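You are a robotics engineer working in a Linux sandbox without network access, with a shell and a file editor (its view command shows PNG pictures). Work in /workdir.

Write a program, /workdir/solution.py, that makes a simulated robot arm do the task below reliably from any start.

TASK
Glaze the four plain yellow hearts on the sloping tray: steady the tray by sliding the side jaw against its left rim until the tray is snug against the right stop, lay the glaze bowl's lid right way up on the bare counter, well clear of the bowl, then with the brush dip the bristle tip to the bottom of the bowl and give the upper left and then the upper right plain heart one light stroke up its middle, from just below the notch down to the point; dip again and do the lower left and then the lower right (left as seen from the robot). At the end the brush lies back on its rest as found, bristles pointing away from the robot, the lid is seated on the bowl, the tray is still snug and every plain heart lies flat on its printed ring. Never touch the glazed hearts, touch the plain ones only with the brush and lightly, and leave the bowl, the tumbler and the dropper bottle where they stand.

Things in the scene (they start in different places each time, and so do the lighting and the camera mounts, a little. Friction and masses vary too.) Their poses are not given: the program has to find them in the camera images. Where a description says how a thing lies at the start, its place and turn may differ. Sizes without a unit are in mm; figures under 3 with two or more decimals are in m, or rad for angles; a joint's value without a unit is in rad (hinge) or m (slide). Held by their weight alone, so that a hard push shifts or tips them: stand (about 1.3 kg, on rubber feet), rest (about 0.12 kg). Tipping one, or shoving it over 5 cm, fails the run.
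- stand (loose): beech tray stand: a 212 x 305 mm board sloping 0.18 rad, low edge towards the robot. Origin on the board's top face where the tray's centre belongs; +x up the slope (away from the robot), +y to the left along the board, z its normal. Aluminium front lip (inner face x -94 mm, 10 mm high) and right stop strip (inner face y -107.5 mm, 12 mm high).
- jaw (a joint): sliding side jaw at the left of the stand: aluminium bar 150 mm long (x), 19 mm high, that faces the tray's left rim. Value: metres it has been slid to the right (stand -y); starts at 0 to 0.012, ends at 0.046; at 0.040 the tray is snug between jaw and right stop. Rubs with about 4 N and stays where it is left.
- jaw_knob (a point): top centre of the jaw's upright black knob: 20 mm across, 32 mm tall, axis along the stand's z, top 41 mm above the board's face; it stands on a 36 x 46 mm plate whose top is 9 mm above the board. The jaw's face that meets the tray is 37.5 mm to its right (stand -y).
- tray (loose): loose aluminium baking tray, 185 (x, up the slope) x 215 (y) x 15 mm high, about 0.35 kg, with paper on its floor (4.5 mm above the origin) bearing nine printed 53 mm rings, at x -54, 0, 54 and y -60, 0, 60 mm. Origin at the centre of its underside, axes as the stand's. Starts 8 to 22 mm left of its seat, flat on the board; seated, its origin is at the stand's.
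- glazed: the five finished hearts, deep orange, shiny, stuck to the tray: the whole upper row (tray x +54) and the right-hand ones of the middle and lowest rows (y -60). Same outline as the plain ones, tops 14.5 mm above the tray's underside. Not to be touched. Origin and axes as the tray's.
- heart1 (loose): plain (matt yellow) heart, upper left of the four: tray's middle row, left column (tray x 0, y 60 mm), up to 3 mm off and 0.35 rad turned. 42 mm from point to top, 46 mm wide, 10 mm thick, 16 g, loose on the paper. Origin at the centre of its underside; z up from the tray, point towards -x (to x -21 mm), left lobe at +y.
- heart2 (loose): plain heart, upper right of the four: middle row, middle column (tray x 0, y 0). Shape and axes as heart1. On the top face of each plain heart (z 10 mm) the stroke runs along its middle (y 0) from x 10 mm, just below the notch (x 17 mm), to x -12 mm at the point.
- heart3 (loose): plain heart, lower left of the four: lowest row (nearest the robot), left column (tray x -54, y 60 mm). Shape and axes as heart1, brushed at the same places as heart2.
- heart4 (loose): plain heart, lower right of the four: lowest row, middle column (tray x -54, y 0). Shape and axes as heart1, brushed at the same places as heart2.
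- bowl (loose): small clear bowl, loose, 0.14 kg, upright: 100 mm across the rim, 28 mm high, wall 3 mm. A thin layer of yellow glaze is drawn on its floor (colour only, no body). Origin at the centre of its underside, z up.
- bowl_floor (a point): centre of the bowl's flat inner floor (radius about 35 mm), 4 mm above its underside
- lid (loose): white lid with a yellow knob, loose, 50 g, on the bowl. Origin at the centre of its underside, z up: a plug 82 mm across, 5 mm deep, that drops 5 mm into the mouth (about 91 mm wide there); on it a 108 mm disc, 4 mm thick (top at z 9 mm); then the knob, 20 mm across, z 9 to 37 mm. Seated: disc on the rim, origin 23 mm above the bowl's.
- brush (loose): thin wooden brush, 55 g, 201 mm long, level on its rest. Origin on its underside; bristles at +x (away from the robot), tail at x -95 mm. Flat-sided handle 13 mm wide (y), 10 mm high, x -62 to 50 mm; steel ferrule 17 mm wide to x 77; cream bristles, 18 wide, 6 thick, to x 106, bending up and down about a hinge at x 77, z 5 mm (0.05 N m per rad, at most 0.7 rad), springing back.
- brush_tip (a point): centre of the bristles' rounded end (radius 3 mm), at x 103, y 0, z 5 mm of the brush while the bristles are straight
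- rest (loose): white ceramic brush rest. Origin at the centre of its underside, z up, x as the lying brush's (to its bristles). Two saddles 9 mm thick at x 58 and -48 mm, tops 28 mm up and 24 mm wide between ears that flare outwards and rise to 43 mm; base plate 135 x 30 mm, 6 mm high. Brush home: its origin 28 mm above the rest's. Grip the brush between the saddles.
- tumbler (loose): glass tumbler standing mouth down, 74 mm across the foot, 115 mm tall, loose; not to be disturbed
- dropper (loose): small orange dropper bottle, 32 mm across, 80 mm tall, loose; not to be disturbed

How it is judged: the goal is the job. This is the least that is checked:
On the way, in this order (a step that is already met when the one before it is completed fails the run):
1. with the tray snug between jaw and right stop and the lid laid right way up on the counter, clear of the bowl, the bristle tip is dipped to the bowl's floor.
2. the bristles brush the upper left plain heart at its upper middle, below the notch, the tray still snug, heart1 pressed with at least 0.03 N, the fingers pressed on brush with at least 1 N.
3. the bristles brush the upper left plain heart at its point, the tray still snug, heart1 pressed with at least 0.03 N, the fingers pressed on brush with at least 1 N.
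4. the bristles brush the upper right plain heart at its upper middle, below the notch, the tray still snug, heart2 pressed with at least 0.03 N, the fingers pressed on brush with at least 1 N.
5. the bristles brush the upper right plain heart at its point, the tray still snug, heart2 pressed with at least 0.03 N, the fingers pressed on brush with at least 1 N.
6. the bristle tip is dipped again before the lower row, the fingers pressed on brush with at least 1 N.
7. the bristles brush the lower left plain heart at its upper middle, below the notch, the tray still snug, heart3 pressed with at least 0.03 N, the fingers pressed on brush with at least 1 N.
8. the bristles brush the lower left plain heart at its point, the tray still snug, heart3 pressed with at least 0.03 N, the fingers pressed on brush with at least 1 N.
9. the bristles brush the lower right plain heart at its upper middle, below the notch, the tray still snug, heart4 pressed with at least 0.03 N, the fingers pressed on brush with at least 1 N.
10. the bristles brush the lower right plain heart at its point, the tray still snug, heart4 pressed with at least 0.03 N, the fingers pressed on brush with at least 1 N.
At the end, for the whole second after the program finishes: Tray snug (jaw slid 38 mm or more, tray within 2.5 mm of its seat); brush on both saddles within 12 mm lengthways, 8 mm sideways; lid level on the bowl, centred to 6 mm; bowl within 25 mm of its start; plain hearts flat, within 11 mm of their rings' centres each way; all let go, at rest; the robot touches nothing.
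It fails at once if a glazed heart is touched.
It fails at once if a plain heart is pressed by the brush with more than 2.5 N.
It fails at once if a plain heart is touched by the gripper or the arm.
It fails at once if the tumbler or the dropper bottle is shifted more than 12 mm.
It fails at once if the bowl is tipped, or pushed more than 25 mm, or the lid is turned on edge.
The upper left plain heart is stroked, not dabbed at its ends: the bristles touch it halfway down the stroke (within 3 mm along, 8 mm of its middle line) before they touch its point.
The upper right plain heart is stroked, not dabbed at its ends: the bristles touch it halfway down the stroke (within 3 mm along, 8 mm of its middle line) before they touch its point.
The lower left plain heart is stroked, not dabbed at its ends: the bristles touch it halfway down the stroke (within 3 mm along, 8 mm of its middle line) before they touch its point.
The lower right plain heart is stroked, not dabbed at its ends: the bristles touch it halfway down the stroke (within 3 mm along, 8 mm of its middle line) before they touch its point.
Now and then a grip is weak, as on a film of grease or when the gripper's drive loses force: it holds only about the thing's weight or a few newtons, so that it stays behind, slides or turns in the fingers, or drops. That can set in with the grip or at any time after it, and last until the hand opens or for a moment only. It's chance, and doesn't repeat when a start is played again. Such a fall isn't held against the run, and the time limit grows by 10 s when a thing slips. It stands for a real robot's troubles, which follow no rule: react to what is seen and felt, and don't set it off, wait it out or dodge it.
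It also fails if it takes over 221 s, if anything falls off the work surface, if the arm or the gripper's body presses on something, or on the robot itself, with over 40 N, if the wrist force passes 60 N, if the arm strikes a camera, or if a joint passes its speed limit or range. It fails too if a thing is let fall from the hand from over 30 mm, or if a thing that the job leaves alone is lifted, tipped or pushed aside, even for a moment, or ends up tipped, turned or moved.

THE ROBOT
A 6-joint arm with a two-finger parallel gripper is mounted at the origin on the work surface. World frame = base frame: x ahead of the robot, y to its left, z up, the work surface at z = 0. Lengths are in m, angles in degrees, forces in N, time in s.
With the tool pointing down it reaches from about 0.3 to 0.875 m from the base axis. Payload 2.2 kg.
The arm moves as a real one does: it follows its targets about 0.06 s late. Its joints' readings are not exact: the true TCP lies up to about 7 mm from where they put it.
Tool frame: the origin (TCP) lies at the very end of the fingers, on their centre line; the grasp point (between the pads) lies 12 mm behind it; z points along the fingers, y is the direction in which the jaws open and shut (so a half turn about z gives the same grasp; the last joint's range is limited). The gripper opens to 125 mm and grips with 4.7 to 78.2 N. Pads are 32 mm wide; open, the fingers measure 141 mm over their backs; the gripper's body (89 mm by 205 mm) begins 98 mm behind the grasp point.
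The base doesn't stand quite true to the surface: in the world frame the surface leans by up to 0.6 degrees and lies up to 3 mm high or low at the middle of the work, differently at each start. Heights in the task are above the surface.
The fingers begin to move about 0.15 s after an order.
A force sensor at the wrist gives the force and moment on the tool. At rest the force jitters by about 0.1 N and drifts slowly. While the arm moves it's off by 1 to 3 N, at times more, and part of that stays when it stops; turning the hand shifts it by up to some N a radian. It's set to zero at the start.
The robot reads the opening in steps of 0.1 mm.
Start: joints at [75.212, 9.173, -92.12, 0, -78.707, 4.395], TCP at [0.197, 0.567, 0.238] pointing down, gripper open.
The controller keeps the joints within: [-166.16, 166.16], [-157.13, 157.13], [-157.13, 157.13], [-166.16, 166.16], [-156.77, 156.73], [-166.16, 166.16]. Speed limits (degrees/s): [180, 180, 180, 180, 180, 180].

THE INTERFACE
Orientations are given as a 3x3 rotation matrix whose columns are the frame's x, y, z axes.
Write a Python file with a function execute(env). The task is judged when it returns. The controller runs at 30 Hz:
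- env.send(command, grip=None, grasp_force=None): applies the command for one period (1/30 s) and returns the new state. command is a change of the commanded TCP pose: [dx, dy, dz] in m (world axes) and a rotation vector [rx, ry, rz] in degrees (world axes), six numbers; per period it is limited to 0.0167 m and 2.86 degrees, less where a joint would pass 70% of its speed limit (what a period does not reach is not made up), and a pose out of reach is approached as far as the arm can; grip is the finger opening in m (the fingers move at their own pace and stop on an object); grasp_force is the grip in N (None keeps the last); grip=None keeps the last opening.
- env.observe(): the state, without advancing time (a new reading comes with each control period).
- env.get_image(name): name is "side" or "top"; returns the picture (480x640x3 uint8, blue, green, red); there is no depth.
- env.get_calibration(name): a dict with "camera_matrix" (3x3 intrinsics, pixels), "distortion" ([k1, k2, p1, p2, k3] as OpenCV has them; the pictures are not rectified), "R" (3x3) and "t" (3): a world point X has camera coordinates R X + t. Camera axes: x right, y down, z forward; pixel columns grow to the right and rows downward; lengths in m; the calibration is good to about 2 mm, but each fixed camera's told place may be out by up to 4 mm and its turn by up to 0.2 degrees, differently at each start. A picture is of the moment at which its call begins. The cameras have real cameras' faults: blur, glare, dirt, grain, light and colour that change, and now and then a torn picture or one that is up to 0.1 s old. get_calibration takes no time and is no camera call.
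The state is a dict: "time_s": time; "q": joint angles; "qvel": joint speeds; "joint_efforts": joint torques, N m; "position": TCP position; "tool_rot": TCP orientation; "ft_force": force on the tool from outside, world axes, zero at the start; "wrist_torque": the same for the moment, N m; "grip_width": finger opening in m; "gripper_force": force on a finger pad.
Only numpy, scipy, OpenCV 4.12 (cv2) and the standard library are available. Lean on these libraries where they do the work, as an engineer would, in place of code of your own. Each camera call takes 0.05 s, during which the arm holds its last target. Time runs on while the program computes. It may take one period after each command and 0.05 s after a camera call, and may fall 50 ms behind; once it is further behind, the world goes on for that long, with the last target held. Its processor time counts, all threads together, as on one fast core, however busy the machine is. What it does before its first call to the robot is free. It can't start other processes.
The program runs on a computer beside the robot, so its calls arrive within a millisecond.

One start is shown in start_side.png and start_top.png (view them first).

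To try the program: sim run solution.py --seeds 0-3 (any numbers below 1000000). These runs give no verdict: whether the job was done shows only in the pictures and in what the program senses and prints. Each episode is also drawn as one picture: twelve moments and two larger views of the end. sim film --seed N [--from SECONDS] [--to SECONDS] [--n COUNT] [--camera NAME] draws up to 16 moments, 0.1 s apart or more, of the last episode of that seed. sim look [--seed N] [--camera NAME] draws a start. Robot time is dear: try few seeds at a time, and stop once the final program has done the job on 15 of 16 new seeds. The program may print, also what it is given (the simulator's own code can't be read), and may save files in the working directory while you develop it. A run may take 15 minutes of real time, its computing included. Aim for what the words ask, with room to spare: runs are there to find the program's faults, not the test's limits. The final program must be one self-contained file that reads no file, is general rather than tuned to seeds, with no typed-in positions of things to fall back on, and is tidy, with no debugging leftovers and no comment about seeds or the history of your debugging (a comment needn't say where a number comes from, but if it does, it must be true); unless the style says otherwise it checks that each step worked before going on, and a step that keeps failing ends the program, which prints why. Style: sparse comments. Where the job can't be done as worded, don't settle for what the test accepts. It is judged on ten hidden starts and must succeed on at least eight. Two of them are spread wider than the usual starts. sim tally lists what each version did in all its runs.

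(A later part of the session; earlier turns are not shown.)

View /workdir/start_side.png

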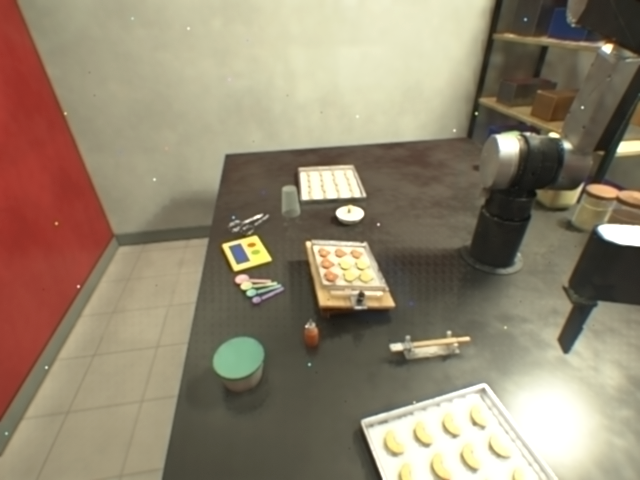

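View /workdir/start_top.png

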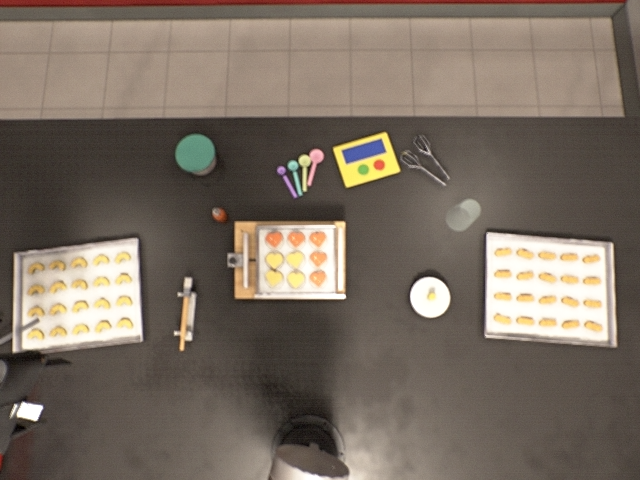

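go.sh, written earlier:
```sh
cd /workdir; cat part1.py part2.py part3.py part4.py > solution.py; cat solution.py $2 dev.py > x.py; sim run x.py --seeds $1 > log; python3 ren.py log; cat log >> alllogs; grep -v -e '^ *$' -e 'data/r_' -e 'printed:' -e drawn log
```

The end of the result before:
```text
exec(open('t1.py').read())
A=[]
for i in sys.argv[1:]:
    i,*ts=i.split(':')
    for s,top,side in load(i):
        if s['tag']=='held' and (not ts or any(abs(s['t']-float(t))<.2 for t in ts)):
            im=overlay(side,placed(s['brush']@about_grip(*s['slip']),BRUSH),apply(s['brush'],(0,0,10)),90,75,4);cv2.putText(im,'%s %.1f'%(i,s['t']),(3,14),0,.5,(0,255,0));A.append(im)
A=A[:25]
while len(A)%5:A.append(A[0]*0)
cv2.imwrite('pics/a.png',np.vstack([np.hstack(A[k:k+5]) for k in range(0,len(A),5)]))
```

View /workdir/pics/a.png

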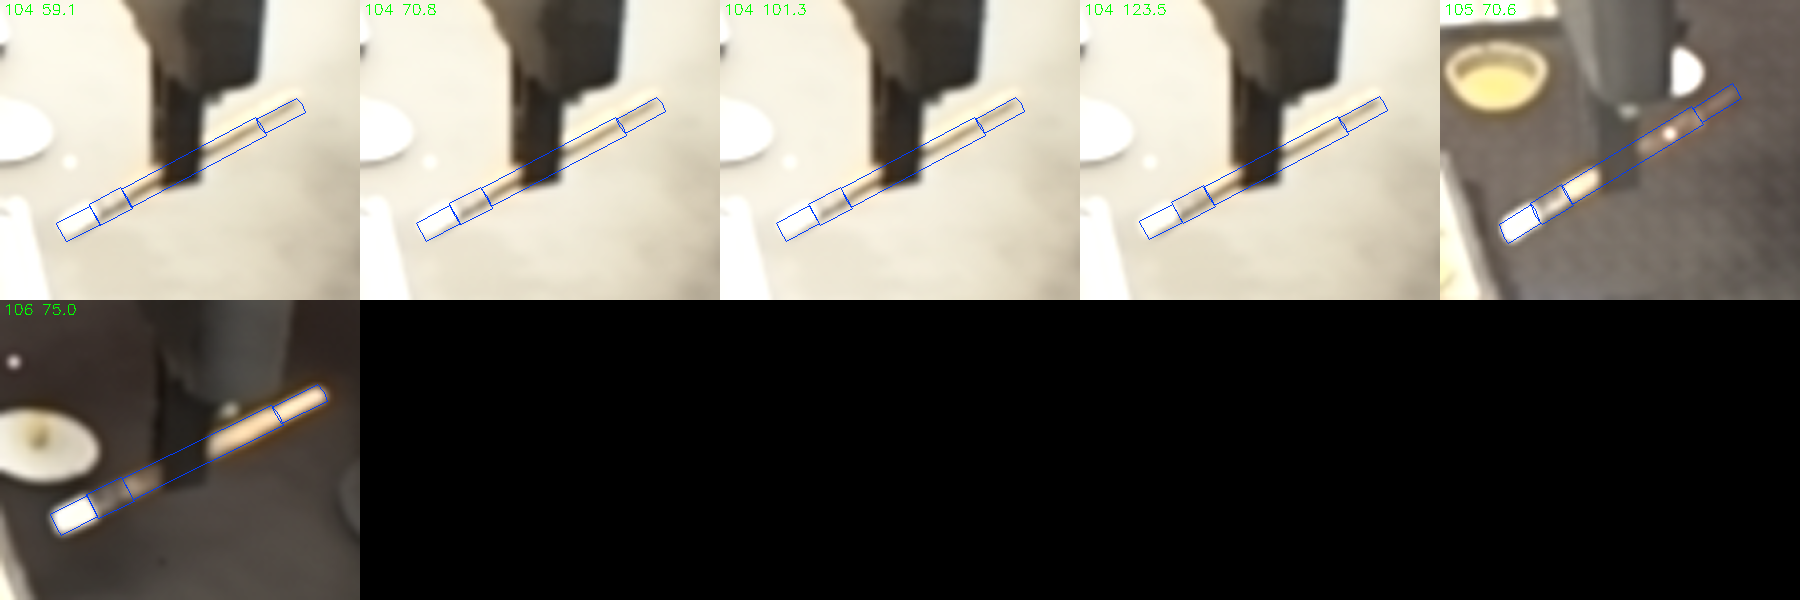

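```bash
cd /workdir && md5sum solution.py; bash go.sh 107-110; bash go.sh 111-114
```

```text
e32f2066f9b4f40fbbc8eef5deba57c7  solution.py
seed 107: ran (142.02 s, 3.08 s of it while the program computed)
  peaks (forces smoothed over 0.04 s; joint_speed as a share of its limit): {'wrist_N': 25.44, 'joint_speed': 0.41}
    0.0 stand [509.79 -57.47   0.09  15.97   4.68] lid [ 469.24 -327.55] rest [382.15 293.5    0.34] place [ 303. -327.]
    18.2 stopped True
    25.8 stand [509.69 -57.99   0.09   3.05  38.56] off [ 4.41 -9.89  4.16] hearts [ 1.4  -1.19 -0.4  -3.59  0.84 -0.15 -1.65 -2.18 -0.2   2.23 -0.07  0.19]
    45.9 lid [ 303.11 -326.59] bowl [ 469.24 -327.55] off [ 4.65 -9.54  3.03] True
    view [-185.   60.  111.]
    54.7 picked [ 2.67 -5.04  5.71] [ 0.4 12. ]
    64.9 bend 5.6 surface err 5.4 57.6:[-5.2  3.   0.6]
    73.1 bend 6.5 surface err 5.0 68.1:[-5.1  3.2  0.7]
          drag 0.028 Fn 0.58
    80.3 bend 6.5 surface err 5.0 
          drag 0.019 Fn 0.62
    91.9 bend 5.6 surface err 3.8 84.8:[-5.3  3.2  0.6]
    99.7 bend 6.5 surface err 6.2 95.1:[-5.1  3.4  0.8]
          drag 0.025 Fn 0.56
    107.0 bend 6.7 surface err 5.4 
          drag 0.014 Fn 0.68
    118.5 laid True True
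    121.8 seen [ 0.36  0.43 -0.9  -0.37 -0.02] contrast 1.15
    121.8 returned 112.0:[-5.5  3.1  0.7]
    121.8 lid [ 303.07 -326.59] bowl [ 468.31 -329.2 ] off [ 4.65 -9.54  3.03] True
    139.2 lid [ 469.11 -330.8 ] bowl [ 468.31 -329.22] off [ 4.65 -9.54  3.03] True
    end hearts moved [ 0.14  0.05 -0.01 -0.19  0.01  0.01  0.21  0.13  0.    0.58  0.22  0.01] stand [-0.04  0.02  0.   -0.    0.  ] rest [ 0.    0.02 -0.01]
    done
    q3 min -143 q6 -25 56
seed 108: ran (162.34 s, 3.12 s of it while the program computed)
  peaks (forces smoothed over 0.04 s; joint_speed as a share of its limit): {'wrist_N': 24.89, 'joint_speed': 0.47}
    0.0 stand [523.73 -77.64  -0.06  16.28   1.71] lid [ 556.92 -312.39] rest [362.2  396.09   0.3 ] place [ 390. -312.]
    19.0 stopped True
    26.6 stand [523.68 -77.68  -0.06   1.77  38.88] off [ 4.11 -6.04  0.76] hearts [ 0.28 -0.19 -0.07 -3.36  2.2  -0.06 -2.14  0.99 -0.29  0.46 -2.05 -0.12]
    47.0 lid [ 389.82 -311.4 ] bowl [ 556.92 -312.39] off [ 3.31 -7.48  2.98] True
    view [-185.   80.  111.]
    55.1 picked [2.21 0.22 2.29] [ 0.4 12. ]
    55.6 s, dipping: it slid out of the fingers
    57.7 seen [-1.35  0.69  0.88 -0.28 -0.03] contrast 1.06
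    61.9 picked [2.21 0.22 2.29] [ 0.4 12. ]
    72.6 bend 5.8 surface err 1.1 65.0:[-1.9  1.   0.2]
    81.6 bend 6.7 surface err 0.5 76.0:[-1.6  0.5 -2.6]
          drag 0.004 Fn 0.30
    90.0 bend 6.7 surface err -3.5 
          drag 0.007 Fn 0.19
    102.5 bend 6.1 surface err -0.4 94.6:[-1.  -0.1 -8.4]
    105.9 s, stroking heart 3: the brush needs a new grip
    112.1 laid True True
    113.0 picked [2.21 0.22 2.29] [ 0.4 12. ]
    121.6 bend 6.7 surface err 1.2 105.9:[ -0.7   0.  -12.1] 116.1:[-0.5 -0.7 -0.4]
          drag 0.023 Fn 0.47
    129.5 bend 6.7 surface err 1.0 
          drag 0.020 Fn 0.47
    140.2 laid True True
    142.4 seen [-1.29  1.    2.09 -1.76 -0.01] contrast 1.03
    142.4 returned 134.0:[-0.9  0.   0.2]
    142.4 lid [ 389.82 -311.4 ] bowl [ 556.8  -313.36] off [ 3.31 -7.48  2.98] True
    159.4 lid [ 557.4  -313.64] bowl [ 556.8  -313.37] off [ 3.31 -7.48  2.98] True
    end hearts moved [-0.09  0.09 -0.01  0.15  0.09 -0.01 -0.01 -0.01 -0.01 -0.1  -0.02  0.  ] stand [ 0.   -0.02  0.    0.05 -0.01] rest [-0.13  0.05 -0.01]
    done
    q3 min -133 q6 -27 72
seed 109: ran (144.01 s, 3.76 s of it while the program computed)
  peaks (forces smoothed over 0.04 s; joint_speed as a share of its limit): {'wrist_N': 24.76, 'joint_speed': 0.5}
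    0.0 stand [630.42 -64.11  -0.06  13.9    5.08] lid [ 582.05 -289.71] rest [526.39 194.68  -0.28] place [ 417. -291.]
    19.2 stopped True
    27.3 stand [629.99 -63.55  -0.07   3.31  36.31] off [  0.94 -12.45   2.67] hearts [ 3.02  2.29  0.23 -1.26  1.33  0.36 -2.22 -1.04  0.03 -2.14  1.8   0.26]
    47.3 lid [ 417.33 -290.07] bowl [ 582.05 -289.71] off [  1.   -12.34  -0.72] True
    view [-185.  100.  111.]
    56.7 picked [ 2.47 -7.22  4.39] [ 0.4 12. ]
    67.2 bend 5.9 surface err 2.4 59.3:[1.8 2.7 2. ]
    75.7 bend 6.7 surface err 2.4 70.4:[2.5 2.5 1.9]
          drag 0.041 Fn 0.57
    83.0 bend 6.8 surface err 4.3 
          drag 0.031 Fn 0.62
    96.0 bend 5.5 surface err 2.0 88.5:[2.1 1.8 1.5]
    103.9 bend 6.7 surface err 5.6 99.2:[ 2.8 -6.4 -4. ]
          drag 0.018 Fn 0.44
    111.2 bend 6.5 surface err 4.2 
          drag 0.027 Fn 0.58
    121.5 laid True True
    124.4 seen [-0.72  0.1   3.81  0.46 -0.01] contrast 1.01
    124.4 returned 115.8:[3.9 1.5 1.6]
    124.4 lid [ 417.23 -290.04] bowl [ 582.73 -290.34] off [  1.   -12.34  -0.72] True
    141.1 lid [ 582.66 -290.15] bowl [ 582.76 -290.34] off [  1.   -12.34  -0.72] False
    end hearts moved [-0.18 -0.22  0.02 -0.21  0.09 -0.01 -0.2   0.13  0.01 -0.29 -0.3   0.02] stand [ 0.14  0.1  -0.   -0.11 -0.59] rest [-0.27  0.16 -0.01]
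    done
    q3 min -133 q6 -19 79
seed 110: ran (143.59 s, 3.44 s of it while the program computed)
  peaks (forces smoothed over 0.04 s; joint_speed as a share of its limit): {'wrist_N': 24.95, 'joint_speed': 0.44}
    0.0 stand [559.55  21.05   0.    12.87   1.43] lid [ 635.09 -250.66] rest [453.1  375.86  -0.1 ] place [ 468. -252.]
    18.8 stopped True
    27.1 stand [558.49  21.04  -0.     4.29  41.11] off [-4.55 -5.32  2.85] hearts [-0.81 -0.37 -0.35 -0.08 -0.11  0.01  1.09 -0.46  0.28  1.25 -0.51 -0.07]
    47.5 lid [ 469.53 -251.57] bowl [ 635.09 -250.66] off [-4.3  -4.69  3.74] True
    view [-185.   60.  111.]
    56.2 picked [-4.13 -1.12  4.42] [ 0.4 12. ]
    66.6 bend 5.7 surface err 2.9 59.1:[-0.6  2.7 -0.2]
    74.9 bend 6.3 surface err 5.0 70.0:[-0.2  3.  -0.3]
          drag 0.019 Fn 0.43
    82.1 bend 6.5 surface err 5.4 
          drag 0.016 Fn 0.41
    93.9 bend 5.5 surface err 4.1 86.6:[-0.3  3.  -0.5]
    102.4 bend 6.5 surface err 4.0 97.4:[-0.   3.1 -0.2]
          drag 0.024 Fn 0.45
    109.7 bend 6.3 surface err 3.8 
          drag 0.020 Fn 0.49
    121.1 laid True True
    123.7 seen [ 0.04 -1.09 -1.    1.96 -0.01] contrast 1.01
    123.7 returned 114.6:[-0.   3.1 -0.4]
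    123.7 lid [ 469.52 -251.57] bowl [ 636.74 -251.41] off [-4.3  -4.69  3.74] True
    140.4 lid [ 636.38 -251.37] bowl [ 636.74 -251.41] off [-4.3  -4.69  3.74] True
    end hearts moved [-0.05  0.11 -0.02  0.06 -0.02  0.    0.   -0.03  0.01 -0.08  0.02 -0.01] stand [ 0.04  0.    0.    0.06 -0.27] rest [-0.14  0.2  -0.01]
    done
    q3 min -128 q6 -11 86
4 run
seed 111: ran (150.82 s, 3.11 s of it while the program computed)
  peaks (forces smoothed over 0.04 s; joint_speed as a share of its limit): {'wrist_N': 24.74, 'joint_speed': 0.45}
    0.0 stand [486.81  44.73   0.06  24.06  -0.84] lid [ 624.78 -362.01] rest [538.49 293.11  -0.28] place [ 459. -363.]
    18.8 stopped True
    26.4 stand [485.88  44.63   0.06   5.03  40.85] off [ 4.13 -9.79  2.33] hearts [-2.58 -0.98 -0.26 -1.07 -0.44 -0.11  0.31  0.62  0.23  0.06  1.93  0.33]
    46.6 lid [ 459.31 -362.31] bowl [ 624.78 -362.01] off [  2.53 -12.55   1.12] True
    view [-175.88   20.    111.  ]
    55.5 picked [ 5.26 -5.91  4.25] [ 0.4 12. ]
    67.3 bend 5.4 surface err -5.5 58.5:[-1.  -7.9  0.8]
    77.0 bend 6.3 surface err -3.8 70.9:[-1.2 -7.8  1.1]
          drag 0.025 Fn 0.44
    85.8 bend 6.3 surface err -5.2 
          drag 0.036 Fn 0.58
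    98.7 bend 5.4 surface err -4.1 90.2:[-0.6 -7.4  0.2]
    108.4 bend 6.5 surface err -3.6 102.3:[-1.1 -7.9  0.9]
          drag 0.022 Fn 0.52
    116.8 bend 6.3 surface err -3.6 
          drag 0.023 Fn 0.61
    127.5 laid True True
    130.4 seen [ 0.36  0.32 -0.56 -0.31 -0.01] contrast 1.01
    130.4 returned 121.4:[-0.8 -7.9  1. ]
    130.4 lid [ 459.31 -362.3 ] bowl [ 624.88 -363.79] off [  2.53 -12.55   1.12] True
    148.1 lid [ 625.72 -363.77] bowl [ 624.88 -363.77] off [  2.53 -12.55   1.12] True
    end hearts moved [ 0.14  0.05 -0.01 -0.08  0.09 -0.02 -0.06  0.04  0.    0.05 -0.02  0.  ] stand [-0.05 -0.01  0.    0.05 -0.01] rest [ 0.    0.2  -0.01]
    done
    q3 min -135 q6 -12 85
seed 112: ran (145.91 s, 3.46 s of it while the program computed)
  peaks (forces smoothed over 0.04 s; joint_speed as a share of its limit): {'wrist_N': 24.77, 'joint_speed': 0.49}
    0.0 stand [508.02  34.25  -0.19  19.14   2.63] lid [ 418.52 -214.4 ] rest [429.13 317.    -0.3 ] place [ 252. -231.]
    21.0 stopped True
    28.2 stand [507.8   33.12  -0.19   1.17  40.65] off [ 4.4  -0.02  7.58] hearts [ 0.42 -2.93  0.3   0.86  1.97 -0.17  1.43  1.91 -0.24 -1.42 -1.64 -0.22]
    47.8 lid [ 252.15 -230.53] bowl [ 418.52 -214.4 ] off [ 4.23 -0.36  6.08] True
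    view [-185.   60.  111.]
    56.8 picked [5.66 4.12 9.73] [ 0.4 12. ]
    67.3 bend 5.8 surface err -0.7 59.6:[ 4.2 -0.8 -0.5]
    75.9 bend 6.8 surface err 1.5 70.4:[ 4.4 -0.4 -0.6]
          drag 0.028 Fn 0.63
    83.9 bend 7.0 surface err 1.5 
          drag 0.021 Fn 0.56
    95.9 bend 5.8 surface err 0.0 88.3:[ 4.1 -0.6 -0.5]
    104.7 bend 6.8 surface err 0.4 99.0:[ 4.4 -0.6 -0.5]
          drag 0.029 Fn 0.54
    112.5 bend 7.0 surface err 2.0 
          drag 0.021 Fn 0.31
    123.0 laid True True
    125.9 seen [-0.94  1.44  2.58 -1.01 -0.01] contrast 0.96
    125.9 returned 117.1:[ 4.2 -0.6 -0.6]
    125.9 lid [ 252.15 -230.52] bowl [ 418.95 -214.89] off [ 4.23 -0.36  6.08] True
    142.9 lid [ 420.11 -215.77] bowl [ 418.95 -214.89] off [ 4.23 -0.36  6.08] True
    end hearts moved [ 0.11  0.08  0.02  0.02  0.09 -0.    0.22 -0.04 -0.01 -0.03  0.03 -0.01] stand [-0.06 -0.13  0.    0.16 -0.13] rest [ 0.17  0.14 -0.01]
    done
    q3 min -141 q6 -12 97
seed 113: ran (147.25 s, 2.83 s of it while the program computed)
  peaks (forces smoothed over 0.04 s; joint_speed as a share of its limit): {'wrist_N': 24.88, 'joint_speed': 0.38}
    0.0 stand [570.45  21.33   0.04  16.86   3.93] lid [ 543.54 -264.01] rest [459.02 402.66   0.21] place [ 378. -264.]
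    18.9 stopped True
    25.9 stand [569.82  20.61   0.04   3.01  38.33] off [ 7.82 -3.34  0.58] hearts [ 0.61 -0.74 -0.14 -1.77  0.    0.13  1.54 -1.64  0.26 -1.77  2.31 -0.09]
    45.9 lid [ 377.5  -263.01] bowl [ 543.54 -264.01] off [ 7.87 -3.23  2.3 ] True
    view [-185.   60.  111.]
    54.1 picked [6.44 3.   0.65] [ 0.4 12. ]
    65.2 bend 5.9 surface err -2.7 57.1:[ 0.2 -3.   1.5]
    74.5 bend 7.1 surface err -2.9 68.4:[ 0.1 -2.6  1.2]
          drag 0.024 Fn 0.55
    83.2 bend 6.9 surface err -3.8 
          drag 0.031 Fn 0.57
    96.2 bend 5.0 surface err -3.2 88.2:[ 0.5 -2.6  1.5]
    106.0 bend 6.3 surface err -2.3 99.5:[ 0.2 -2.6  1.4]
          drag 0.033 Fn 0.63
    114.5 bend 6.3 surface err -3.2 
          drag 0.033 Fn 0.65
    125.0 laid True True
    127.4 seen [-1.05 -1.41  1.79  2.19 -0.01] contrast 1.14
    127.4 returned 118.9:[ 0.7 -2.5  1.4]
    127.4 lid [ 377.5 -263. ] bowl [ 542.86 -263.95] off [ 7.87 -3.23  2.3 ] True
    144.4 lid [ 543.66 -265.19] bowl [ 542.85 -263.96] off [ 7.87 -3.23  2.3 ] True
    end hearts moved [ 0.04  0.13 -0.01 -0.43 -0.3   0.03  0.08 -0.07  0.02  0.07 -0.04 -0.02] stand [-0.04  0.02  0.   -0.09  0.01] rest [-0.51  0.25 -0.01]
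    done
    q3 min -132 q6 -12 66
seed 114: ran (142.51 s, 3.19 s of it while the program computed)
  peaks (forces smoothed over 0.04 s; joint_speed as a share of its limit): {'wrist_N': 26.13, 'joint_speed': 0.59}
    0.0 stand [520.55 -87.06   0.08  12.98   8.59] lid [ 621.46 -349.94] rest [419.02 242.95  -0.35] place [ 456. -351.]
    18.4 stopped True
    26.3 stand [520.51 -87.72   0.08   0.92  40.37] off [ 1.22 -9.31  6.31] hearts [-2.82 -3.12  0.03 -2.77 -2.4   0.24 -2.94  2.03  0.03  2.11 -0.71 -0.21]
    46.5 lid [ 455.89 -350.38] bowl [ 621.46 -349.94] off [  0.46 -10.65   3.85] True
    view [-185.  100.  111.]
    55.6 picked [ 2.51 -5.71  8.57] [ 0.4 12. ]
    65.9 bend 5.8 surface err 3.2 58.4:[ 1.6  2.1 -0.4]
    74.3 bend 6.7 surface err 6.3 69.5:[ 0.9  2.3 -0.4]
          drag 0.018 Fn 0.47
    81.3 bend 6.7 surface err 6.1 
          drag 0.019 Fn 0.52
    93.5 bend 6.0 surface err 4.1 86.0:[ 0.8  2.1 -0.4]
    101.8 bend 6.7 surface err 5.6 97.0:[ 0.9  2.4 -0.5]
          drag 0.018 Fn 0.52
    108.8 bend 6.7 surface err 6.3 
          drag 0.013 Fn 0.44
    119.3 laid True True
    122.3 seen [-1.   -0.53  1.9   1.64 -0.01] contrast 1.02
    122.3 returned 113.4:[ 0.9  1.5 -0.1]
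    122.3 lid [ 455.88 -350.37] bowl [ 621.1  -349.72] off [  0.46 -10.65   3.85] True
    139.8 lid [ 621.73 -349.62] bowl [ 621.11 -349.72] off [  0.46 -10.65   3.85] True
    end hearts moved [-0.4  -0.19  0.   -0.03 -0.    0.   -0.05  0.1  -0.01 -0.03  0.13 -0.01] stand [-0.   -0.06  0.    0.09 -0.06] rest [ 0.17 -0.09 -0.  ]
    done
    q3 min -135 q6 -28 97
4 run
```

```bash
cd /workdir && python3 hv.py 111:70.9 107:68.1 114:69.5 110:70.0 109:99.2; cp pics/a.png pics/b.png; python3 pl.py 78 106 108; grep -l hover t*.py; ls *.py
```

View /workdir/pics/b.png

View /workdir/pics/a.png

```text
[('look', 0.0), ('look', 26.6), ('look', 47.0), ('look', 57.7), ('held', 65.0), ('held', 76.0), ('held', 94.6), ('held', 105.9), ('held', 116.1), ('held', 134.0), ('look', 142.4), ('look', 142.4), ('look', 159.4)]
t11.py
t3.py
a.py
dev.py
ed.py
hv.py
inj_A.py
inj_B.py
inj_C.py
inj_D.py
inj_E.py
p5.py
part1.py
part2.py
part3.py
part4.py
part4x.py
pl.py
plot.py
probe.py
probe2.py
ren.py
solution.py
t1.py
t10.py
t11.py
t12.py
t13.py
t14.py
t15.py
t16.py
t17.py
t18.py
t19.py
t2.py
t20.py
t21.py
t22.py
t3.py
t4.py
t5.py
t6.py
t7.py
t8.py
t9.py
v.py
v2.py
vis0.py
x.py
x_A.py
x_B.py
x_C.py
x_D.py
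x_E.py
```

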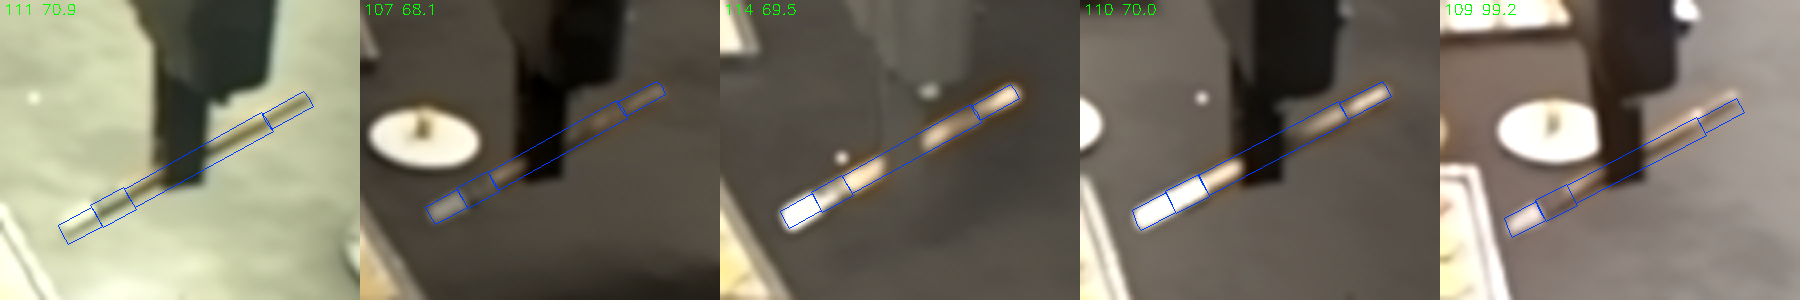

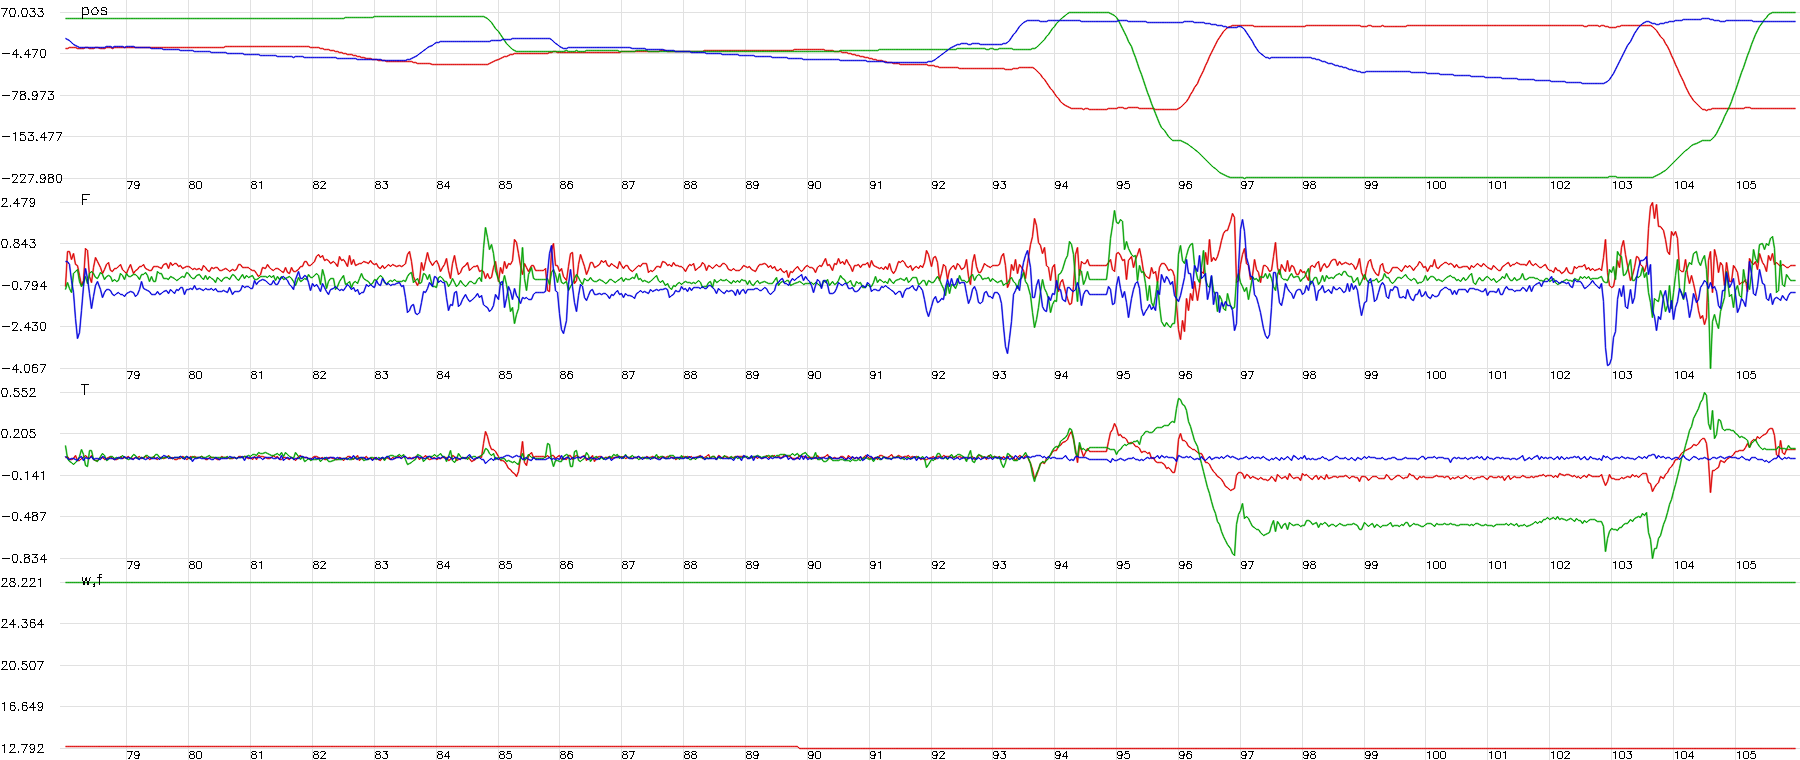

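```bash
cd /workdir && export OMP_NUM_THREADS=1 OPENBLAS_NUM_THREADS=1; cat > t23.py <<'E'
from t1 import *
import re,os
txt=open('alllogs').read()
B0=BRUSH
S=(solid("wood",rect(-95,-62,-5,5),1,9)+solid("wood",rect(-62,50,-6.5,6.5),0,10)+solid("ferrule",rect(50,77,-8.5,8.5),0,10)+solid("bristles",rect(77,105.5,-9,9),2,8))
S=[p for p in S if 'side' in p[0]]+[p for p in S if 'side' not in p[0]]
R=[]
for i in [12,14,18,37]+list(range(100,115)):
    blk=txt[txt.rfind('seed %d: ran'%i):]
    se=float(re.findall(r'surface err (\S+)',blk)[1])
    k=0;looks=0;out=[]
    for s,top,side in load(i):
        if s['tag']=='look':
            looks+=1
            if looks==3: side.backdrop=side.image
        if s['tag']=='held':
            k+=1
            if k in(1,2):
                f=lambda M:fit([side],lambda *sl:placed(s['brush']@about_grip(*sl),M),s['slip'],(1,1,.015),hidden=placed(s['pose'],FINGERS),on_backdrop=True)
                a,b=s['slip'],f(S)
                tip=lambda sl:apply(pose(pitch=.7)@about_grip(*sl),TIP)[[0,2]]-apply(pose(pitch=.7),TIP)[[0,2]]
                out=[*tip(a),se,*tip(b),se+tip(b)[1]-tip(a)[1],se-tip(a)[1]]
    R.append(out);print(i,np.array(out),b)
print(np.mean(R,0),np.std(R,0))
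E
python3 t23.py; python3 - <<'E'
import pickle,numpy as np
for n in list(range(100,115)):
    L=pickle.load(open(f'/workdir/data/run{n}.pkl','rb'))['L']
    f=np.array([s['gripper_force'] for s in L if .011<s['grip_width']<.0135 and s['gripper_force']>1]);print(n,np.percentile(f,[0,.5,5,50,100]).round(1))
E
```

```text
12 [2.49 1.07 3.5  1.78 0.26 2.68 2.43] [ 1.22 -0.68 -0.02]
14 [1.98 0.69 1.4  1.5  0.44 1.15 0.71] [ 0.86  1.15 -0.  ]
18 [-6.83  3.09  3.1  -7.64  2.51  2.52  0.01] [-7.45 -4.53 -0.02]
37 [-1.74 -0.01  2.9  -2.19 -0.11  2.79  2.91] [-1.6  -0.65  0.01]
100 [-2.06  0.46  3.   -2.58 -0.21  2.32  2.54] [-1.84 -1.3   0.01]
101 [ 2.6  -0.66  3.    4.76  1.89  5.55  3.66] [ 2.42  4.48 -0.  ]
102 [ 0.06 -1.33 -3.7   0.4  -0.62 -2.99 -2.37] [ 0.74 -2.78 -0.03]
103 [-0.69 -2.06  1.3  -0.82 -1.92  1.44  3.36] [ 0.61 -3.01 -0.01]
104 [-0.26 -5.64 -1.8  -1.21 -5.1  -1.26  3.84] [ 2.46 -9.05 -0.05]
105 [-0.11 -4.68 -3.7   0.5  -3.83 -2.85  0.98] [ 2.85 -2.07  0.01]
106 [-4.54  1.75  1.3  -4.16  2.35  1.9  -0.45] [-4.68 -2.69 -0.02]
107 [-2.62  4.78  5.   -3.7   3.51  3.73  0.22] [-5.08 -0.45 -0.01]
108 [ 1.75  4.67  0.5   0.72  3.76 -0.41 -4.17] [-1.72 -2.13 -0.06]
109 [ 1.41 -2.2   2.4  -0.25 -3.39  1.21  4.6 ] [2.16 3.01 0.06]
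110 [2.15 2.85 5.   2.09 3.   5.15 2.15] [-0.28  0.44 -0.03]
111 [-7.17 -6.55 -3.8  -9.42 -9.9  -7.16  2.75] [ -0.81 -12.09   0.02]
112 [ 3.75 -2.29  1.5   3.18 -3.04  0.75  3.79] [ 4.41 -2.35 -0.02]
113 [-2.93 -3.62 -2.9  -3.83 -4.39 -3.67  0.72] [-0.1  -6.33 -0.01]
114 [2.66 1.69 6.3  2.62 1.85 6.46 4.61] [ 0.81  2.24 -0.01]
[-0.53 -0.42  1.28 -0.96 -0.68  1.02  1.7 ] [3.12 3.19 3.03 3.55 3.47 3.34 2.29]
100 [20. 45. 45. 45. 45.]
101 [20. 45. 45. 45. 45.]
102 [20. 45. 45. 45. 45.]
103 [20. 45. 45. 45. 45.]
104 [20. 45. 45. 45. 45.]
105 [20.  44.9 44.9 44.9 44.9]
106 [ 2.6 20.  45.  45.  45. ]
107 [20. 45. 45. 45. 45.]
108 [ 3.6 20.  28.2 28.2 45. ]
109 [ 3.1 44.8 45.  45.  45. ]
110 [20. 45. 45. 45. 45.]
111 [20. 45. 45. 45. 45.]
112 [20. 45. 45. 45. 45.]
113 [20.  44.9 44.9 44.9 44.9]
114 [20. 45. 45. 45. 45.]
```

```bash
cd /workdir && export OMP_NUM_THREADS=1 OPENBLAS_NUM_THREADS=1; python3 - <<'E'
from ed import sub
sub('part4.py',('< 0.4 * self.arm.force','< 0.8 * self.arm.force'),
('face @ pose(8, 0, 3 + height','face @ pose(9, 0, 3 + height'),
('''        # Bent, the bristles reach 4 mm further: their tip runs from x 12 to -16 on the heart.
        felt = arm.shift(-28 * along - normal, speed=28.0)
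''','''        # Bent, the bristles reach 4 mm further: their tip runs from x 13 to -17 on the heart.
        # A heart felt too low suggests that the slanted brush is higher and further ahead than it was seen.
        length = 30 + 0.6 * np.clip(-surface, 0, 5)
        felt = arm.shift(-length * along - normal, speed=28.0)
'''))
E
cat t11.py; sed -i 's/DEVLOOK=False/DEVLOOK=True/' dev.py; bash go.sh 111,108,114,104 | grep -v -e drag -e ' lid ' -e view; sed -i 's/DEVLOOK=True/DEVLOOK=False/' dev.py
```

```text
exec(open('t1.py').read())
A=[]
for i in sys.argv[1:]:
    k=0
    for s,top,side in load(i):
        if s['tag']=='look':
            k+=1
            if k==3: side.backdrop=side.image;top.backdrop=top.image
        if s['tag']=='hover':
            B=s['brush'];v=fit([side],lambda *q:placed(B@about_grip(*q),BRUSH),(0,0,0),(1,1,.015),hidden=placed(s['pose'],FINGERS),on_backdrop=True)
            print(i,round(s['t']),'tip in heart frame',apply(inv(s['face'])@B@about_grip(*v),TIP),'planned',apply(inv(s['face'])@B,TIP))
            A.append(np.vstack([overlay(top,placed(B,BRUSH),apply(B,(-10,0,0)),46,90,5),overlay(side,placed(B,BRUSH),apply(B,(60,0,0)),46,36,5)]))
cv2.imwrite('pics/a.png',np.vstack([np.hstack(A[k:k+8]) for k in range(0,len(A)//8*8,8)]))
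seed 111: ran (152.97 s, 3.32 s of it while the program computed)
  peaks (forces smoothed over 0.04 s; joint_speed as a share of its limit): {'wrist_N': 24.75, 'joint_speed': 0.45}
    18.8 stopped True
    26.4 stand [485.86  44.61   0.06   5.06  40.83] off [ 4.09 -9.81  2.33] hearts [-2.59 -0.89 -0.27 -0.93 -0.52 -0.12  0.26  0.68  0.23  0.04  1.91  0.32]
    55.0 picked [ 5.22 -5.93  4.25] [ 0.4 12. ]
    66.8 bend 5.4 surface err -5.3 58.0:[-0.9 -7.9  0.9]
    76.8 bend 6.3 surface err -4.3 70.4:[ 0.1 -7.6  0.8]
    86.1 bend 6.3 surface err -5.7 
    99.2 bend 5.4 surface err -3.2 90.8:[-1.6 -7.4  0.1]
    109.3 bend 6.5 surface err -5.0 102.8:[-0.3 -7.9  1.1]
    118.5 bend 6.3 surface err -5.0 
    129.5 laid True True
    132.3 seen [ 0.33  0.36 -0.49 -0.31 -0.01] contrast 1.00
    132.3 returned 123.4:[-1.1 -7.5  0.3]
    end hearts moved [ 0.22 -0.1  -0.01 -0.27  0.15 -0.01  0.09 -0.09  0.01  0.1  -0.02  0.02] stand [-0.03  0.01 -0.    0.02 -0.  ] rest [ 0.05  0.22 -0.01]
    done
    q3 min -135 q6 -12 85
seed 108: ran (145.83 s, 3.08 s of it while the program computed)
  peaks (forces smoothed over 0.04 s; joint_speed as a share of its limit): {'wrist_N': 24.84, 'joint_speed': 0.4}
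    19.2 stopped True
    26.8 stand [523.68 -77.69  -0.06   1.81  38.86] off [ 4.12 -6.05  0.76] hearts [ 0.31 -0.23 -0.08 -3.37  2.15 -0.06 -2.07  0.92 -0.28  0.47 -2.11 -0.12]
    55.3 picked [2.22 0.22 2.29] [ 0.4 12. ]
    66.0 bend 5.8 surface err 1.4 58.4:[-0.4  0.7  0.2]
    75.1 bend 6.7 surface err 1.2 69.4:[-0.3  1.   0. ]
    83.3 bend 6.7 surface err 1.2 
    95.7 bend 5.8 surface err 0.9 88.0:[-0.3  0.7  0.3]
    104.8 bend 6.7 surface err 1.5 99.1:[-0.3  0.8 -0.1]
    113.3 bend 6.7 surface err 0.1 
    124.1 laid True True
    126.3 seen [-1.27  0.97  2.44 -1.8  -0.01] contrast 1.01
    126.3 returned 117.9:[-0.8  0.1 -0.3]
    end hearts moved [-0.13  0.13 -0.01  0.2   0.16 -0.02 -0.08  0.07 -0.02 -0.11  0.02 -0.  ] stand [ 0.   -0.01  0.    0.02 -0.01] rest [ 0.04  0.06 -0.01]
    done
    q3 min -133 q6 -27 72
seed 114: ran (144.28 s, 2.9 s of it while the program computed)
  peaks (forces smoothed over 0.04 s; joint_speed as a share of its limit): {'wrist_N': 26.27, 'joint_speed': 0.59}
    18.1 stopped True
    26.1 stand [520.5  -87.72   0.08   0.9   40.39] off [ 1.22 -9.31  6.31] hearts [-2.8  -3.04  0.04 -2.85 -2.34  0.24 -2.93  2.    0.03  2.06 -0.63 -0.2 ]
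    55.3 picked [ 2.51 -5.71  8.57] [ 0.4 12. ]
    65.6 bend 5.8 surface err 4.2 58.1:[ 1.   2.3 -0.5]
    74.1 bend 6.7 surface err 6.8 69.1:[ 0.8  2.3 -0.4]
    81.5 bend 6.7 surface err 6.8 
    93.8 bend 5.8 surface err 3.4 86.3:[1.1 1.4 0. ]
    102.6 bend 6.7 surface err 4.9 97.4:[ 0.8  2.3 -0.4]
    110.3 bend 5.7 surface err 5.6 
    120.8 laid True True
    124.1 seen [-0.98 -0.52  1.24  2.19 -0.01] contrast 1.00
    124.1 returned 115.0:[ 1.   1.3 -0.1]
    end hearts moved [-0.48 -0.25  0.    0.11 -0.05  0.    0.02  0.21 -0.01 -0.01 -0.03 -0.01] stand [-0.   -0.06 -0.    0.16 -0.07] rest [-0.03  0.36 -0.  ]
    done
    q3 min -135 q6 -28 97
seed 104: ran (153.2 s, 3.38 s of it while the program computed)
  peaks (forces smoothed over 0.04 s; joint_speed as a share of its limit): {'wrist_N': 24.46, 'joint_speed': 0.42}
    19.8 stopped True
    27.7 stand [514.13  -6.42  -0.15   4.31  41.17] off [-1.04 -3.44  3.18] hearts [ 1.96 -3.04  0.18  1.94 -1.57 -0.1  -1.66  0.94  0.05 -1.54  1.15  0.33]
    56.7 picked [-1.12  1.83  3.33] [ 0.4 12. ]
    67.7 bend 5.8 surface err -2.8 59.5:[ 3.3 -8.1 -1.9]
    77.1 bend 7.0 surface err -0.4 71.1:[ 2.7 -7.4 -2.7]
    85.3 bend 6.8 surface err 0.8 
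    98.3 bend 5.9 surface err -4.2 89.9:[ 3.7 -8.1 -1.3]
    107.4 bend 6.8 surface err -0.1 101.6:[ 2.6 -7.4 -2.6]
    111.6 s, stroking heart 4: the grip on the brush is in doubt
    119.3 bend 7.0 surface err -2.7 113.1:[ 3.8 -7.7 -1.5]
    130.8 laid True True
    133.3 seen [-0.41  0.96  2.34 -1.25 -0.01] contrast 0.97
    133.3 returned 124.4:[ 2.3 -8.3 -0.7]
    end hearts moved [ 0.07 -0.04  0.01  0.02 -0.01  0.    0.01 -0.03  0.    0.18  0.01  0.01] stand [-0.    0.02 -0.    0.05  0.14] rest [-0.09  0.22 -0.01]
    done
    q3 min -135 q6 -18 74
4 run
```

```bash
cd /workdir && export OMP_NUM_THREADS=1 OPENBLAS_NUM_THREADS=1; python3 t11.py 111 108 114 104
```

View /workdir/pics/a.png

```text
111 72 tip in heart frame [11.01 -0.41 34.89] planned [ 8.79 -0.41 30.36]
111 81 tip in heart frame [12.54 -0.24 34.41] planned [ 9.4  -0.24 30.86]
111 104 tip in heart frame [11.97 -0.46 37.36] planned [ 8.83 -0.46 30.47]
111 114 tip in heart frame [14.39 -0.22 34.13] planned [ 9.12 -0.21 30.91]
108 71 tip in heart frame [10.29 -0.09 32.26] planned [ 8.33 -0.09 30.67]
108 79 tip in heart frame [ 9.7  -0.42 32.96] planned [ 9.47 -0.42 31.56]
108 101 tip in heart frame [ 7.81 -0.02 29.33] planned [ 8.73 -0.02 30.98]
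108 109 tip in heart frame [ 8.57 -0.1  31.31] planned [ 9.29 -0.1  31.47]
114 71 tip in heart frame [ 8.98  0.06 33.91] planned [ 8.41  0.06 30.69]
114 78 tip in heart frame [ 9.61 -0.46 31.05] planned [ 8.87 -0.46 31.41]
114 99 tip in heart frame [ 6.29  0.02 33.56] planned [ 8.77  0.02 30.96]
114 107 tip in heart frame [ 6.95  0.5  30.92] planned [ 8.53  0.5  30.67]
104 73 tip in heart frame [ 6.58 -0.45 29.41] planned [ 8.12 -0.45 30.81]
104 81 tip in heart frame [10.16  0.13 33.15] planned [ 9.18  0.13 31.39]
104 103 tip in heart frame [ 7.75 -0.37 28.06] planned [ 8.39 -0.37 30.82]
104 115 tip in heart frame [ 0.02 -0.12 28.91] planned [ 8.59 -0.12 30.91]
```

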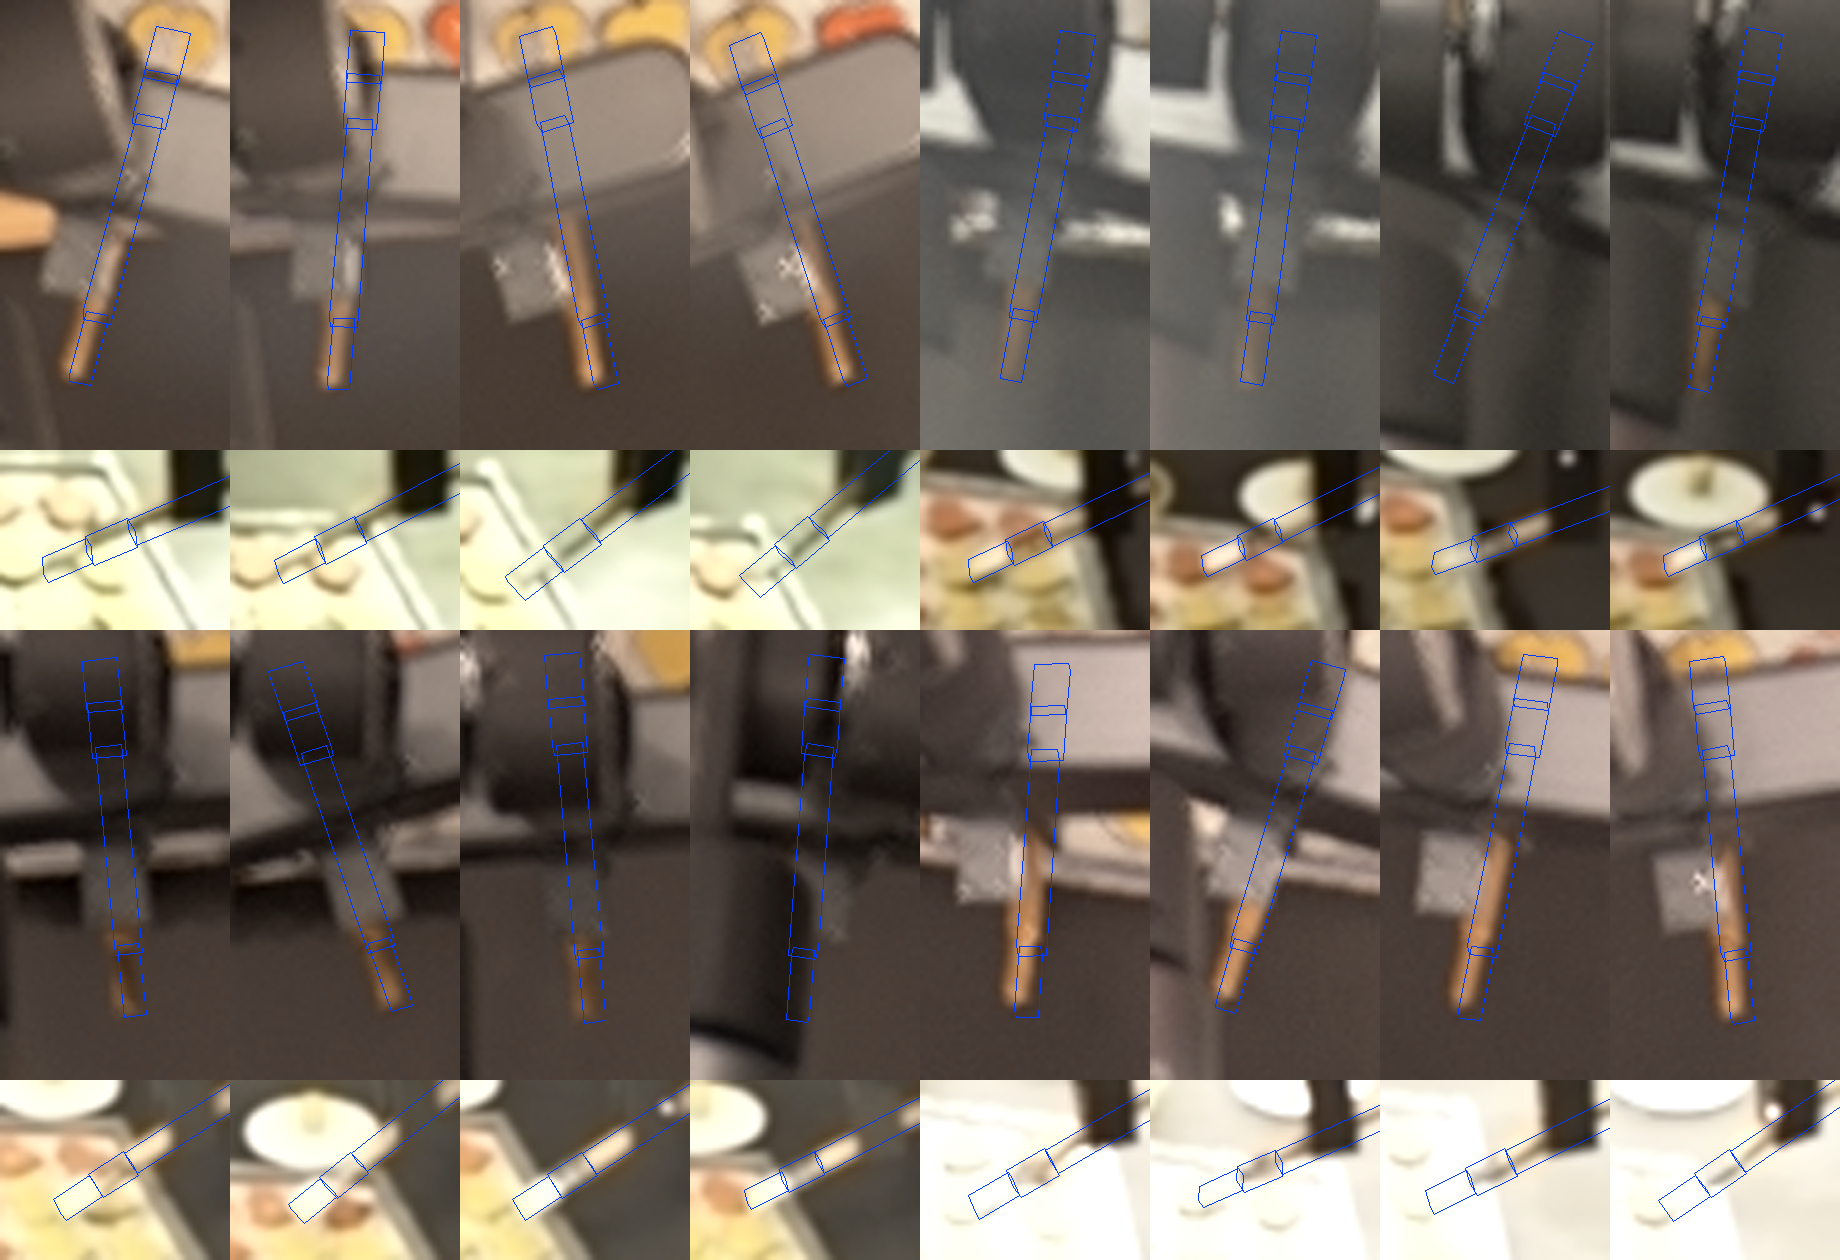

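```bash
cd /workdir && python3 - <<'E'
import ast,re,collections
s=open('solution.py').read();t=ast.parse(s)
names=[n.name for n in ast.walk(t) if isinstance(n,(ast.FunctionDef,ast.ClassDef))]+[x.id for n in ast.walk(t) if isinstance(n,ast.Assign) for y in n.targets for x in ast.walk(y) if isinstance(x,ast.Name)]+[n.attr for n in ast.walk(t) if isinstance(n,ast.Attribute) and isinstance(n.ctx,ast.Store)]
print('once:',[n for n in set(names) if len(re.findall(r'\b%s\b'%n,s))<2])
for f in ast.walk(t):
    if isinstance(f,ast.FunctionDef):
        st={n.id for n in ast.walk(f) if isinstance(n,ast.Name) and isinstance(n.ctx,ast.Store)}|{a.arg for a in f.args.args}
        ld={n.id for n in ast.walk(f) if isinstance(n,ast.Name) and isinstance(n.ctx,ast.Load)}
        if st-ld-{'_'}:print(f.name,st-ld)
print(max(map(len,s.splitlines())),len(s.splitlines()))
E
grep -n '#' solution.py | grep -v -- '-----'; grep -n -i -e seed -e debug -e 'open(' solution.py; sed -n '/def steady_tray/,/def push_jaw/p;/def see_stray/,/def see_what/p' solution.py
```

```text
once: ['execute']
120 1138
86:# A model is a list of (colour name, corners of a convex part), painted in order.
192:        # A faint pattern keeps blank areas from correlating with anything.
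621:            # The force is noisy, so fit the whole record with a flat line that turns into the bristles' ramp.
673:        self.gripped = self.hold = None  # the brush in the tool's frame: as gripped, as last seen
674:        self.surface = None  # how much higher than expected the last heart was felt
737:    # ---- the tray
760:        # Shadows can pass for a few mm of gap, so a felt stop with the tray seen to have moved will do.
791:        # The loaded arm is sprung: bringing its target to where it is unloads it without a jerk.
817:    # ---- the lid
894:    # ---- holding the brush
1069:    # ---- glazing
1105:        # A glance against the tray can mislead, so it counts only once for each grip.
1120:        # Bent, the bristles reach 4 mm further: their tip runs from x 13 to -17 on the heart.
1121:        # A heart felt too low suggests that the slanted brush is higher and further ahead than it was seen.
    def steady_tray(self):
        arm = self.arm
        stand = stand_pose(*self.stand[:3])
        _, left, normal = stand[:3, :3].T
        knob = stand @ pose(0, KNOB_Y - max(self.stand[4], 0))
        arm.fingers(0, 40, wait=False)
        self.go(tool_down(knob @ pose(z=57)))
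        height = local(knob, arm.touch(-normal, 32, "the jaw's knob"))[2]
        arm.set_offset(arm.offset + (41 - height) * normal)
        for waypoint in ((0, 0, 49), (0, 35, 49), (0, 35, 14)):
            arm.move(tool_down(knob @ pose(*waypoint)))
        arm.wait(0.2)
        zero = arm.wait(0.2)
        arm.touch(-left, 34, "the jaw's knob")
        arm.shift(left)
        arm.touch(-normal, 10, "the jaw's plate")
        stopped = self.push_jaw(left, zero)
        felt = self.feel_knob(stand)

        self.look()
        self.stand = fit_stand(self.top, (*self.stand[:3], 0, JAW_SNUG))
        # Shadows can pass for a few mm of gap, so a felt stop with the tray seen to have moved will do.
        gap = self.stand[3]
        if gap > (np.clip(self.first_gap - 4, 3, 7) if stopped else 3):
            self.stand = fit_stand(self.top, self.stand)
            self.bearing = 34.0
            raise Failed(f"the tray is not snug (gap {gap:.1f} mm)")
        self.tray = stand_pose(*self.stand[:3])
        self.hearts = fit_hearts(self.top, self.tray, RINGS)
        inside = [("", apply(self.tray, prism(rect(-80, 80, -86, 88), HEART_TOP)))]
        self.side.t[0] += side_shift(self.side, placed(self.tray, tray_model(self.hearts)),
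                                     focus=lambda *_: inside, margin=1, by_warmth=True)[0]
        self.offsets["stand"] = arm.offset + apply(self.tray, (0, KNOB_Y - JAW_SNUG, 41)) - felt

    def push_jaw(self, left, zero):
    def see_stray_brush(self):
        """Look for the brush: its pose, or None if it lies properly on its rest."""
        self.look()
        yaw = self.rest[2]

        def lying(x, y, along, across, turn):
            return pose(x, y, BRUSH_HOME, yaw) @ pose(along, across, 0, turn)

        def model(x, y, *shift):
            return placed(pose(x, y, 0, yaw), REST) + placed(lying(x, y, *shift), BRUSH)

        starts = (self.home @ pose(0, across) for across in (0, 5, -5, 10, -10, 15, -15))
        start = next((T for T in starts if end_contrast(self.top, T) > 0.7 * self.contrast), self.home)
        seen = fit([self.top], model, (*start[:2, 3], 0, 0, 0), (1, 1, 1, 1, 0.01), rounds=4, hidden=self.board())
        if 4 < norm(seen[:2] - self.rest[:2]) < 20:
            self.rest[:2] = self.home[:2, 3] = seen[:2]
        self.brush_is_home = False
        if end_contrast(self.top, lying(*seen)) < 0.4 * self.contrast:
            return find_fallen_brush(self.top, self.side, self.home)
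        if (np.abs(seen[2:]) > (9, 7, 0.1)).any():
            return lying(*seen)
        if self.fallen:
            self.see_what_moved()
        self.brush_is_home, self.fallen = True, False
        return None

    def see_what_moved(self):
```

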